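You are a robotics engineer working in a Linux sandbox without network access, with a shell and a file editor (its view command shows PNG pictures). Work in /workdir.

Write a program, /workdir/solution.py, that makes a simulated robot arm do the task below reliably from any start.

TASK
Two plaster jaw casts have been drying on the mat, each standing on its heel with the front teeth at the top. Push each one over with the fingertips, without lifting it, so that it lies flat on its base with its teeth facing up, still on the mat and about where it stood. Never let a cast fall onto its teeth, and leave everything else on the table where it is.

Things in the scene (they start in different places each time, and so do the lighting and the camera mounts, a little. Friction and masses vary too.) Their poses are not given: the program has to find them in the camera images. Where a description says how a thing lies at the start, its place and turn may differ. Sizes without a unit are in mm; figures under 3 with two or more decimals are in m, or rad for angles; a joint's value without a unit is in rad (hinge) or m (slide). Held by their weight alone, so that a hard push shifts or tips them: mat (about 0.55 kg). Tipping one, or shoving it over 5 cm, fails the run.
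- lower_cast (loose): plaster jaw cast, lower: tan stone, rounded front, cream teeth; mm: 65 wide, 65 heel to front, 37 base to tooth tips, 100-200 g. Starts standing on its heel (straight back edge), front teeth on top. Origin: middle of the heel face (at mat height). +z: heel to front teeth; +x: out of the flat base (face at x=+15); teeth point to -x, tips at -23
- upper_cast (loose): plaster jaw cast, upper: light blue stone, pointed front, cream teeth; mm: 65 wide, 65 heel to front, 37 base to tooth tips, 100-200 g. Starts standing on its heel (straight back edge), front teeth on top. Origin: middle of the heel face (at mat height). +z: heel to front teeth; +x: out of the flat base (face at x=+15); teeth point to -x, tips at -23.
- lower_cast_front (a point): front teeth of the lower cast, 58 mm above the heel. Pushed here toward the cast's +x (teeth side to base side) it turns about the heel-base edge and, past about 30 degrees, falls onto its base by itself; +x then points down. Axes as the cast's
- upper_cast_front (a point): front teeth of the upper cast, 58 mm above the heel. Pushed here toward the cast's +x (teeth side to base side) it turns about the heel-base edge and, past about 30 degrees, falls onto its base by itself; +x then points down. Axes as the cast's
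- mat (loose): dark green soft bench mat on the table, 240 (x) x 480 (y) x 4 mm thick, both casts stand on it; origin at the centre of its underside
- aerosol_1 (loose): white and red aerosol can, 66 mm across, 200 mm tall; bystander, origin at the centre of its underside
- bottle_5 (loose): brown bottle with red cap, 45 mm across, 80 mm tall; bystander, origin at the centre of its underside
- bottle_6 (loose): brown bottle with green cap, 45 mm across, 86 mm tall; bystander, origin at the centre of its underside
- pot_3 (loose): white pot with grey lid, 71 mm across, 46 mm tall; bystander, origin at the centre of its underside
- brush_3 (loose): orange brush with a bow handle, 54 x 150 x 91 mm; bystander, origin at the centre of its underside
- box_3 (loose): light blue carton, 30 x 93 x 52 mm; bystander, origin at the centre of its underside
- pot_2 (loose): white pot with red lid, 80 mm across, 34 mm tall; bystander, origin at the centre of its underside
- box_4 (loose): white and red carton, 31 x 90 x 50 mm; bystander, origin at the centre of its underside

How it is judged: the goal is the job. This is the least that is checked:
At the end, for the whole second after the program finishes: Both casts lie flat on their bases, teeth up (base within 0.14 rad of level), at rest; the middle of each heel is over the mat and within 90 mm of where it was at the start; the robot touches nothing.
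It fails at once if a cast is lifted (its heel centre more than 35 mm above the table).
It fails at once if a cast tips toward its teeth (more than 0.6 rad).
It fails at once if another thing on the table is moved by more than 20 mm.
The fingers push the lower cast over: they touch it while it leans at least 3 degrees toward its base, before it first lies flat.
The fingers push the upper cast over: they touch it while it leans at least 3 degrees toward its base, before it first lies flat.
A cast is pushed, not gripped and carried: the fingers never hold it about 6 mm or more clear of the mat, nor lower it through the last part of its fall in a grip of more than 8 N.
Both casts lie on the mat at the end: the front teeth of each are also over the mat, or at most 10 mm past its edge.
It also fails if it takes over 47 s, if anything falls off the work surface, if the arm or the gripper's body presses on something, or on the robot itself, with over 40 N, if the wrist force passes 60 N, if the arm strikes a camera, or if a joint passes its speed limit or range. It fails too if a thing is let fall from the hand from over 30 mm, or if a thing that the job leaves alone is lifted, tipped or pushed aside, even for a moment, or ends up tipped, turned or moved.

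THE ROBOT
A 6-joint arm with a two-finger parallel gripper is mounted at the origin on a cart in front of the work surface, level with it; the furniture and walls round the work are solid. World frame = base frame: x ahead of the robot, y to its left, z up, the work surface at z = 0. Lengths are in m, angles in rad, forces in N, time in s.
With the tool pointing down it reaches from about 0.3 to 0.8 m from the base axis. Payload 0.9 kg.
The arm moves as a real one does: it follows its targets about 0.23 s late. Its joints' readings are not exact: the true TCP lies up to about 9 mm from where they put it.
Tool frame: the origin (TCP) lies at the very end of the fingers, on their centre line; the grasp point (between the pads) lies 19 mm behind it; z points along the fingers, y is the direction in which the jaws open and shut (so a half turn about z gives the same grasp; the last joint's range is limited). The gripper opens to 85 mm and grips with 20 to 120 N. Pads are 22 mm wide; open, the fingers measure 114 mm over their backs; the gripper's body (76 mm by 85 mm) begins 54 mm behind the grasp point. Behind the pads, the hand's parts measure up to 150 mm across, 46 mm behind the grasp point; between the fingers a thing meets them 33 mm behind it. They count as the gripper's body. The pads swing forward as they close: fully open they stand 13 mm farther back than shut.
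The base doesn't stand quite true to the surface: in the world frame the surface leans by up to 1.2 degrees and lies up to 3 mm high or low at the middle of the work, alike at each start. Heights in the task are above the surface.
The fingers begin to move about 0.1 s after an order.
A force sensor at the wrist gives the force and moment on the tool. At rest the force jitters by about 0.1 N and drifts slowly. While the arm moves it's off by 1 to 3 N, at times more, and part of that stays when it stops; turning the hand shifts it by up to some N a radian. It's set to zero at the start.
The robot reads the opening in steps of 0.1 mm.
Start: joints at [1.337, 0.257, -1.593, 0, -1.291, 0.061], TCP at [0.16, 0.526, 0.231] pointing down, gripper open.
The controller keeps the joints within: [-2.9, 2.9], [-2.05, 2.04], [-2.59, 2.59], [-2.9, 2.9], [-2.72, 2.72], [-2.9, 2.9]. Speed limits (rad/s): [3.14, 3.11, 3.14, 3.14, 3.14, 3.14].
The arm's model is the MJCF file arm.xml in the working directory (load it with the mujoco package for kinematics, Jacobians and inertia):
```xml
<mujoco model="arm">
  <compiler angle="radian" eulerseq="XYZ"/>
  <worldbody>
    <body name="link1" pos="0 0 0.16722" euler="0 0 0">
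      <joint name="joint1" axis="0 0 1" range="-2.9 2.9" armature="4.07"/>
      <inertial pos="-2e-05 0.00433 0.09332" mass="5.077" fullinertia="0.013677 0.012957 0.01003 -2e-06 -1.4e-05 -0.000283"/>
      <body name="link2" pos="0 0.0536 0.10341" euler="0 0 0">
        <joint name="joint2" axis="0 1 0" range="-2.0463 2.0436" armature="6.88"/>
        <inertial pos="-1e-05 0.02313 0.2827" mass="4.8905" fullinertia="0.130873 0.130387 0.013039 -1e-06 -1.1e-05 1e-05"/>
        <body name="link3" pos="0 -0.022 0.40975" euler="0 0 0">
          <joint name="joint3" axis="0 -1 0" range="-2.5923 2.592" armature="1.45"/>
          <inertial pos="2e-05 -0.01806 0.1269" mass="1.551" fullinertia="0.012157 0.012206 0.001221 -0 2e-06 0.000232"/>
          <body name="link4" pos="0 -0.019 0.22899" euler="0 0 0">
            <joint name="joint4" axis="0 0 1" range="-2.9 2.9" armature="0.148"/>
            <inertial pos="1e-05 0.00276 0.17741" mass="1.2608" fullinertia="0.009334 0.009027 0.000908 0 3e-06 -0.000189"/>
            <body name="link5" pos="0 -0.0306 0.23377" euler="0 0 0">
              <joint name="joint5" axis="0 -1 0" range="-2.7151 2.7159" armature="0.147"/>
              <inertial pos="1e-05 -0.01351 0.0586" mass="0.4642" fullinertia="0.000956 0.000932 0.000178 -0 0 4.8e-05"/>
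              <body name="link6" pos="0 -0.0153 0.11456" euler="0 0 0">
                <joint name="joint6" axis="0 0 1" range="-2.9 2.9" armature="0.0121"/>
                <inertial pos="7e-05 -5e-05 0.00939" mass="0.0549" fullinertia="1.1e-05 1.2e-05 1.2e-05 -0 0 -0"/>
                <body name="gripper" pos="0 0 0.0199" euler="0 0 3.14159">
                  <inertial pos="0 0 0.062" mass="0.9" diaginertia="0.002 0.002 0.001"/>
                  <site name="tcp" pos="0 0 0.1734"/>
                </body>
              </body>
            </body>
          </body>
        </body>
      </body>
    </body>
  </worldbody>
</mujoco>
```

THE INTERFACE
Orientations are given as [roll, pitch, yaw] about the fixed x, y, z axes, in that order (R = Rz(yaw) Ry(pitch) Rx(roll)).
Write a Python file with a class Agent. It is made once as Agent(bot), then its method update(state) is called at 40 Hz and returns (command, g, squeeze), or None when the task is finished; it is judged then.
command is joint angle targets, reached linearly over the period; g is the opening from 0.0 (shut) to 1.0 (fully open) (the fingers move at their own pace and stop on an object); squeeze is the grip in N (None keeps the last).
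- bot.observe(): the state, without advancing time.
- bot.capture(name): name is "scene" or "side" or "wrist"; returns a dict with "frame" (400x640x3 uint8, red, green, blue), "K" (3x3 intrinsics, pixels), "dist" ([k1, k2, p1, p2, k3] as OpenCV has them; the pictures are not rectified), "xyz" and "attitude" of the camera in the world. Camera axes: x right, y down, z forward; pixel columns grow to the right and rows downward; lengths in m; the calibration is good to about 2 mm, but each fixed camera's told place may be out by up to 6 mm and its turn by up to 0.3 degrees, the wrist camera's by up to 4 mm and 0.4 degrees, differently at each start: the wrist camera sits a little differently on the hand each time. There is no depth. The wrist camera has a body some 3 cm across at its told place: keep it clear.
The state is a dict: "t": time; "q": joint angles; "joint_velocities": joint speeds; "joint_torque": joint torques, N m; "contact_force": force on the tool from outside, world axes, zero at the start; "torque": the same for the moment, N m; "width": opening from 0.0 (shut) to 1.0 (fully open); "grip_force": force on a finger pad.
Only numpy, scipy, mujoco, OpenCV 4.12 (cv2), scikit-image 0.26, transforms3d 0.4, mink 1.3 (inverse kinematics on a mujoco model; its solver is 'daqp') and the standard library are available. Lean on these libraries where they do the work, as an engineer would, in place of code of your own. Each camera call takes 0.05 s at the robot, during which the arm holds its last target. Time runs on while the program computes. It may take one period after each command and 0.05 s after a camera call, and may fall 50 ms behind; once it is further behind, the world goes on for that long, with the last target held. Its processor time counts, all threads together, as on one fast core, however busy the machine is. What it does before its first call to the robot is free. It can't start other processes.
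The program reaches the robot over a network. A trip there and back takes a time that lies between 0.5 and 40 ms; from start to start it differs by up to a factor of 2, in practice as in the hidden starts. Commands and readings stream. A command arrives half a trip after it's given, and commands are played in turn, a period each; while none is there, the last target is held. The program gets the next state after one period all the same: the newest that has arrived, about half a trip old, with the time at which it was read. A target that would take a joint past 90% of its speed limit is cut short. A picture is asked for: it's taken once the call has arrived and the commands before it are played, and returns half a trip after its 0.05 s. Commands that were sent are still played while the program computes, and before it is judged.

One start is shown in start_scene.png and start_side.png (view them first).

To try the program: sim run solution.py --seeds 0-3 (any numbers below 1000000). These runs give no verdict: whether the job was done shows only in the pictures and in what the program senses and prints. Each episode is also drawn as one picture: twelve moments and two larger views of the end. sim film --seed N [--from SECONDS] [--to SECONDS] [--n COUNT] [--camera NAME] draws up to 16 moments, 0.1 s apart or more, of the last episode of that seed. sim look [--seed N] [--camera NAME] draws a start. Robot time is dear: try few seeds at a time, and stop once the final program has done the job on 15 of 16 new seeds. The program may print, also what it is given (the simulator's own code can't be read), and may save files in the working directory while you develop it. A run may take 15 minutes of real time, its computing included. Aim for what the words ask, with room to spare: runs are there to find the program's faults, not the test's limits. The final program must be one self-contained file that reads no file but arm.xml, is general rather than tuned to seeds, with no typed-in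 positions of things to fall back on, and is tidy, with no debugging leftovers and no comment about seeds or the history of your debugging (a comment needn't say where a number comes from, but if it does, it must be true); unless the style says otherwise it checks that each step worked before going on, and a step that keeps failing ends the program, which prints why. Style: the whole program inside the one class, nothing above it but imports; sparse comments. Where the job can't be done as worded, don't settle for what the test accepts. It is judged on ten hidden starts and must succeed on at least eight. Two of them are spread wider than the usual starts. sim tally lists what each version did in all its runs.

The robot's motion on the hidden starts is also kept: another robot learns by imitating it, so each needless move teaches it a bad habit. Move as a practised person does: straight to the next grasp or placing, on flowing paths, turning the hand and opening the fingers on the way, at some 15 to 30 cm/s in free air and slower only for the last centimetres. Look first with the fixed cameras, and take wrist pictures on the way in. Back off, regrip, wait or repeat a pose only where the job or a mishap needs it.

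View /workdir/start_scene.png

View /workdir/start_side.png

```bash
cd /workdir; ls -la; sim --help; sim run --help; sim look --help; nproc
```

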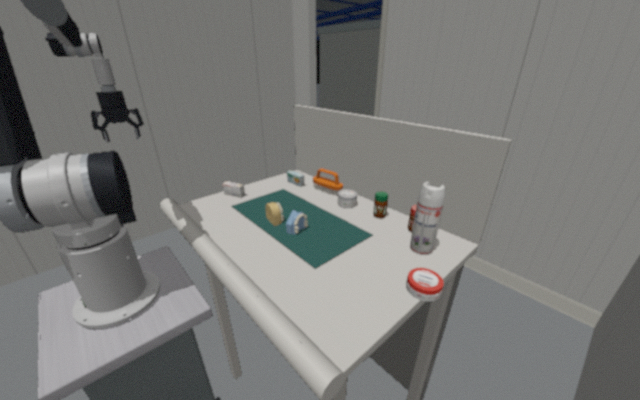

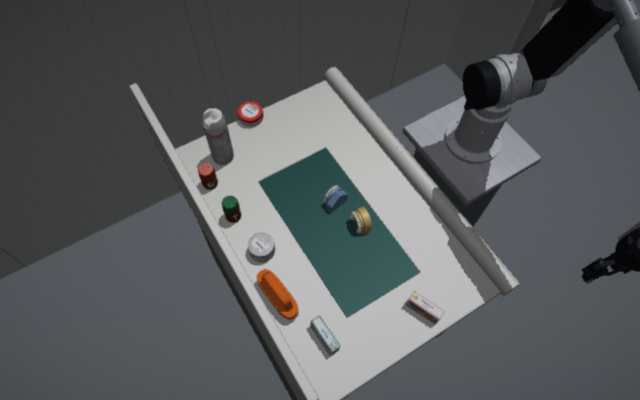

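```text
total 672
drwxr-xr-x  3 agent agent   4096 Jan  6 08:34 .
drwxr-xr-x 23 root  root    4096 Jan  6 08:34 ..
-rw-r--r--  1 agent agent   2078 Jan  1  1970 arm.xml
drwxr-xr-x  2 agent agent   4096 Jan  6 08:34 pics
-rw-r--r--  1 agent agent 382134 Jan  1  1970 start_scene.png
-rw-r--r--  1 agent agent 283130 Jan  1  1970 start_side.png
usage: sim [-h] {run,look,film,tally} ...

positional arguments:
  {run,look,film,tally}

options:
  -h, --help            show this help message and exit
usage: sim run [-h] [--seeds SEEDS] [--film] program

positional arguments:
  program

options:
  -h, --help     show this help message and exit
  --seeds SEEDS
  --film
usage: sim look [-h] [--seed SEED] [--camera CAMERA]

options:
  -h, --help       show this help message and exit
  --seed SEED
  --camera CAMERA
4
```

```bash
cd /workdir; sim look --seed 1; sim look --seed 2 --camera side; sim look --seed 2 --camera wrist; ls -la pics; sim tally; python -c "
import cv2;print(cv2.imread('start_side.png').shape)"; sim film --help
```

```text
picture: /workdir/pics/look_1.png
picture: /workdir/pics/look_2.png
picture: /workdir/pics/look_3.png
total 972
drwxr-xr-x 2 agent agent   4096 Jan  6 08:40 .
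drwxr-xr-x 3 agent agent   4096 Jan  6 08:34 ..
-rw-r--r-- 1 agent agent 372279 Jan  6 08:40 look_1.png
-rw-r--r-- 1 agent agent 280705 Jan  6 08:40 look_2.png
-rw-r--r-- 1 agent agent 329343 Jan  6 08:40 look_3.png
no runs yet
(400, 640, 3)
usage: sim film [-h] [--seed SEED] [--from START] [--to STOP] [--n N]
                [--camera CAMERA]

options:
  -h, --help       show this help message and exit
  --seed SEED
  --from START
  --to STOP
  --n N
  --camera CAMERA
```

View /workdir/pics/look_1.png

View /workdir/pics/look_2.png

View /workdir/pics/look_3.png

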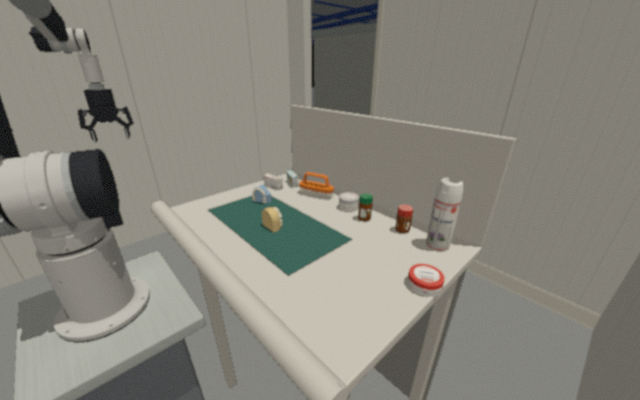

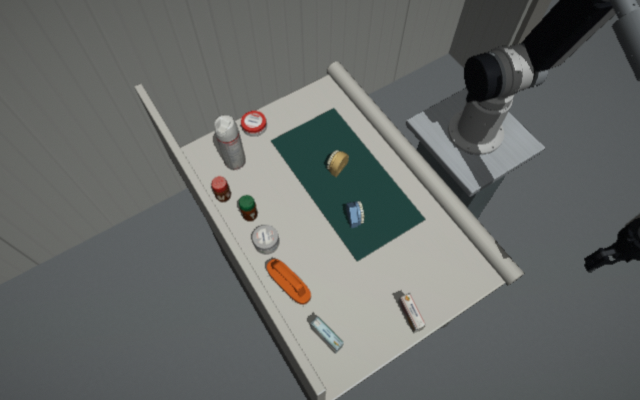

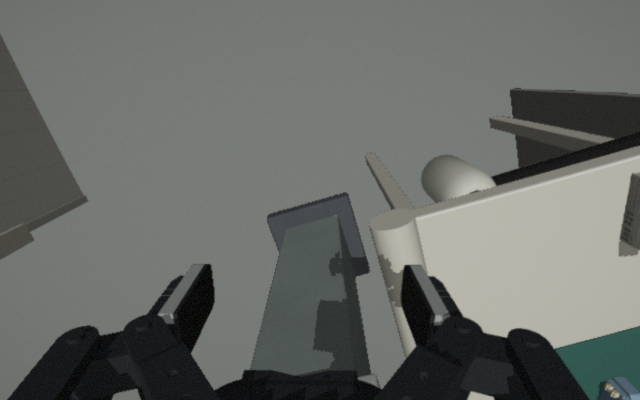

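```bash
cd /workdir; mkdir -p dev data; cat > dev/grab.py <<'E'
import pickle, time, numpy as np
class Agent:
    def __init__(s, bot):
        s.bot=bot
    def update(s, st):
        d={n:s.bot.capture(n) for n in ("scene","side","wrist")}
        d['state']=st
        pickle.dump(d,open('/workdir/data/g_%d.pkl'%time.time_ns(),'wb'))
        np.set_printoptions(precision=4,suppress=True)
        for n in ("scene","side","wrist"): print(n,{k:np.array(v).tolist() for k,v in d[n].items() if k!='frame'})
        print(st)
        return None
E
sim run dev/grab.py --seeds 0-3; ls data
```

```text
seed 0: ran (1.54 s)
  peaks (forces smoothed over 0.04 s; joint_speed as a share of its limit): {'wrist_N': 0.02, 'joint_speed': 0.0}
  printed:
    scene {'K': [[281.43189055340616, 0.0, 316.69991834052365], [0.0, 281.43189055340616, 205.06096439573648], [0.0, 0.0, 1.0]], 'dist': [-0.02436682181210952, 0.0, 0.0, 0.0, 0.0], 'xyz': [0.024887281322250106, -0.6469340701717273, 0.45330493781843567], 'attitude': [-2.02767442136207, 0.0228703985092078, -0.7417894778312504]}
    side {'K': [[490.9671341845576, 0.0, 314.1765719140239], [0.0, 490.9671341845576, 199.12695936949493], [0.0, 0.0, 1.0]], 'dist': [0.00538138650903316, 0.0, 0.0, 0.0, 0.0], 'xyz': [0.8771266505357642, 0.5144706058001126, 1.2550060312100721], 'attitude': [-2.6388847467574177, 0.011044239827966651, 2.6098594703920392]}
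    wrist {'K': [[331.9088843603823, 0.0, 317.35081447717266], [0.0, 331.9088843603823, 195.83570736543874], [0.0, 0.0, 1.0]], 'dist': [-0.045940428042404065, 0.0, 0.0, 0.0, 0.0], 'xyz': [0.18889389443436214, 0.601167348689464, 0.37344015814356424], 'attitude': [2.821486260541545, -0.0006592279097270559, -0.2948855963218435]}
    {'t': 0.0, 'q': array([ 1.3366,  0.2577, -1.594 ,  0.0001, -1.2911,  0.0606]), 'joint_velocities': array([ 0.0013, -0.0008, -0.0031, -0.0013, -0.0023,  0.0001]), 'joint_torque': array([  0.1692, -20.6819,  12.8176,  -0.5613,  -0.0265,   0.0046]), 'contact_force': array([0., 0., 0.]), 'torque': array([-0.    , -0.0004,  0.0003]), 'grip_force': 0.0, 'width': 1.0000819672131147}
seed 1: ran (1.53 s)
  peaks (forces smoothed over 0.04 s; joint_speed as a share of its limit): {'wrist_N': 0.02, 'joint_speed': 0.0}
  printed:
    scene {'K': [[281.43189055340616, 0.0, 316.69991834052365], [0.0, 281.43189055340616, 205.06096439573648], [0.0, 0.0, 1.0]], 'dist': [-0.02436682181210952, 0.0, 0.0, 0.0, 0.0], 'xyz': [0.04103803647042868, -0.6285448433594409, 0.4560654816085843], 'attitude': [-2.0267386107389243, -0.0034316312394531145, -0.7407253796412654]}
    side {'K': [[490.9671341845576, 0.0, 314.1765719140239], [0.0, 490.9671341845576, 199.12695936949493], [0.0, 0.0, 1.0]], 'dist': [0.00538138650903316, 0.0, 0.0, 0.0, 0.0], 'xyz': [0.8945345892937172, 0.5194998204350996, 1.2783316215314038], 'attitude': [-2.6386338520174255, 0.011437283116864094, 2.5959546822033617]}
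    wrist {'K': [[331.9088843603823, 0.0, 317.35081447717266], [0.0, 331.9088843603823, 195.83570736543874], [0.0, 0.0, 1.0]], 'dist': [-0.045940428042404065, 0.0, 0.0, 0.0, 0.0], 'xyz': [0.18889455889188106, 0.6011668493630719, 0.3734371736175507], 'attitude': [2.8214864075290667, -0.000659354972779802, -0.29488571349676906]}
    {'t': 0.0, 'q': array([ 1.3366,  0.2577, -1.594 ,  0.0001, -1.2911,  0.0606]), 'joint_velocities': array([-0.0005,  0.0005, -0.0027, -0.0004,  0.0028,  0.0024]), 'joint_torque': array([  0.1717, -20.6967,  12.8232,  -0.5596,  -0.0141,   0.0106]), 'contact_force': array([0., 0., 0.]), 'torque': array([0.0051, 0.0034, 0.0019]), 'grip_force': 0.0, 'width': 1.0000819672131147}
seed 2: ran (1.57 s)
  peaks (forces smoothed over 0.04 s; joint_speed as a share of its limit): {'wrist_N': 0.02, 'joint_speed': 0.0}
  printed:
    scene {'K': [[281.43189055340616, 0.0, 316.69991834052365], [0.0, 281.43189055340616, 205.06096439573648], [0.0, 0.0, 1.0]], 'dist': [-0.02436682181210952, 0.0, 0.0, 0.0, 0.0], 'xyz': [0.020158056370844366, -0.6472201767116949, 0.46186237148136067], 'attitude': [-2.037214188471177, -0.010049360561691145, -0.7355461861572197]}
    side {'K': [[490.9671341845576, 0.0, 314.1765719140239], [0.0, 490.9671341845576, 199.12695936949493], [0.0, 0.0, 1.0]], 'dist': [0.00538138650903316, 0.0, 0.0, 0.0, 0.0], 'xyz': [0.8996503097581199, 0.5144392631720921, 1.2734650758826622], 'attitude': [-2.6604148230750044, 0.017919619593959935, 2.5810302700612797]}
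    wrist {'K': [[331.9088843603823, 0.0, 317.35081447717266], [0.0, 331.9088843603823, 195.83570736543874], [0.0, 0.0, 1.0]], 'dist': [-0.045940428042404065, 0.0, 0.0, 0.0, 0.0], 'xyz': [0.18889701699118497, 0.6011699870391164, 0.37343370760803557], 'attitude': [2.8214863046819616, -0.0006593016259781592, -0.29488557767521595]}
    {'t': 0.0, 'q': array([ 1.3366,  0.2577, -1.594 ,  0.0001, -1.2911,  0.0606]), 'joint_velocities': array([-0.0008, -0.0011,  0.0012,  0.0007,  0.0015, -0.0018]), 'joint_torque': array([  0.1692, -20.7067,  12.8172,  -0.5615,  -0.0255,  -0.0081]), 'contact_force': array([0., 0., 0.]), 'torque': array([-0.0001,  0.0007,  0.0006]), 'grip_force': 0.0, 'width': 1.0000819672131147}
seed 3: ran (1.55 s)
  peaks (forces smoothed over 0.04 s; joint_speed as a share of its limit): {'wrist_N': 0.02, 'joint_speed': 0.0}
  printed:
    scene {'K': [[281.43189055340616, 0.0, 316.69991834052365], [0.0, 281.43189055340616, 205.06096439573648], [0.0, 0.0, 1.0]], 'dist': [-0.02436682181210952, 0.0, 0.0, 0.0, 0.0], 'xyz': [0.029678881759118366, -0.6355371077979861, 0.4661789732242817], 'attitude': [-2.0267622084703687, -0.0311496763311494, -0.7036397464897475]}
    side {'K': [[490.9671341845576, 0.0, 314.1765719140239], [0.0, 490.9671341845576, 199.12695936949493], [0.0, 0.0, 1.0]], 'dist': [0.00538138650903316, 0.0, 0.0, 0.0, 0.0], 'xyz': [0.8766283136067314, 0.5119770569906009, 1.2699929125507419], 'attitude': [-2.665810458641837, -0.001999230094575921, 2.637381427560549]}
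    wrist {'K': [[331.9088843603823, 0.0, 317.35081447717266], [0.0, 331.9088843603823, 195.83570736543874], [0.0, 0.0, 1.0]], 'dist': [-0.045940428042404065, 0.0, 0.0, 0.0, 0.0], 'xyz': [0.18889485975638076, 0.6011681494550645, 0.3734381823352776], 'attitude': [2.821486249494355, -0.0006592575165977888, -0.2948856835652205]}
    {'t': 0.0, 'q': array([ 1.3366,  0.2577, -1.594 ,  0.0001, -1.2911,  0.0606]), 'joint_velocities': array([-0.0012,  0.0014, -0.0002,  0.0012, -0.0006, -0.0012]), 'joint_torque': array([  0.1598, -20.7234,  12.8146,  -0.5488,  -0.0202,  -0.0016]), 'contact_force': array([0., 0., 0.]), 'torque': array([-0.004 ,  0.0006,  0.003 ]), 'grip_force': 0.0, 'width': 1.0000819672131147}
4 run
g_1799224871283945962.pkl
g_1799224871377580409.pkl
g_1799224872462356078.pkl
g_1799224872478664901.pkl
```

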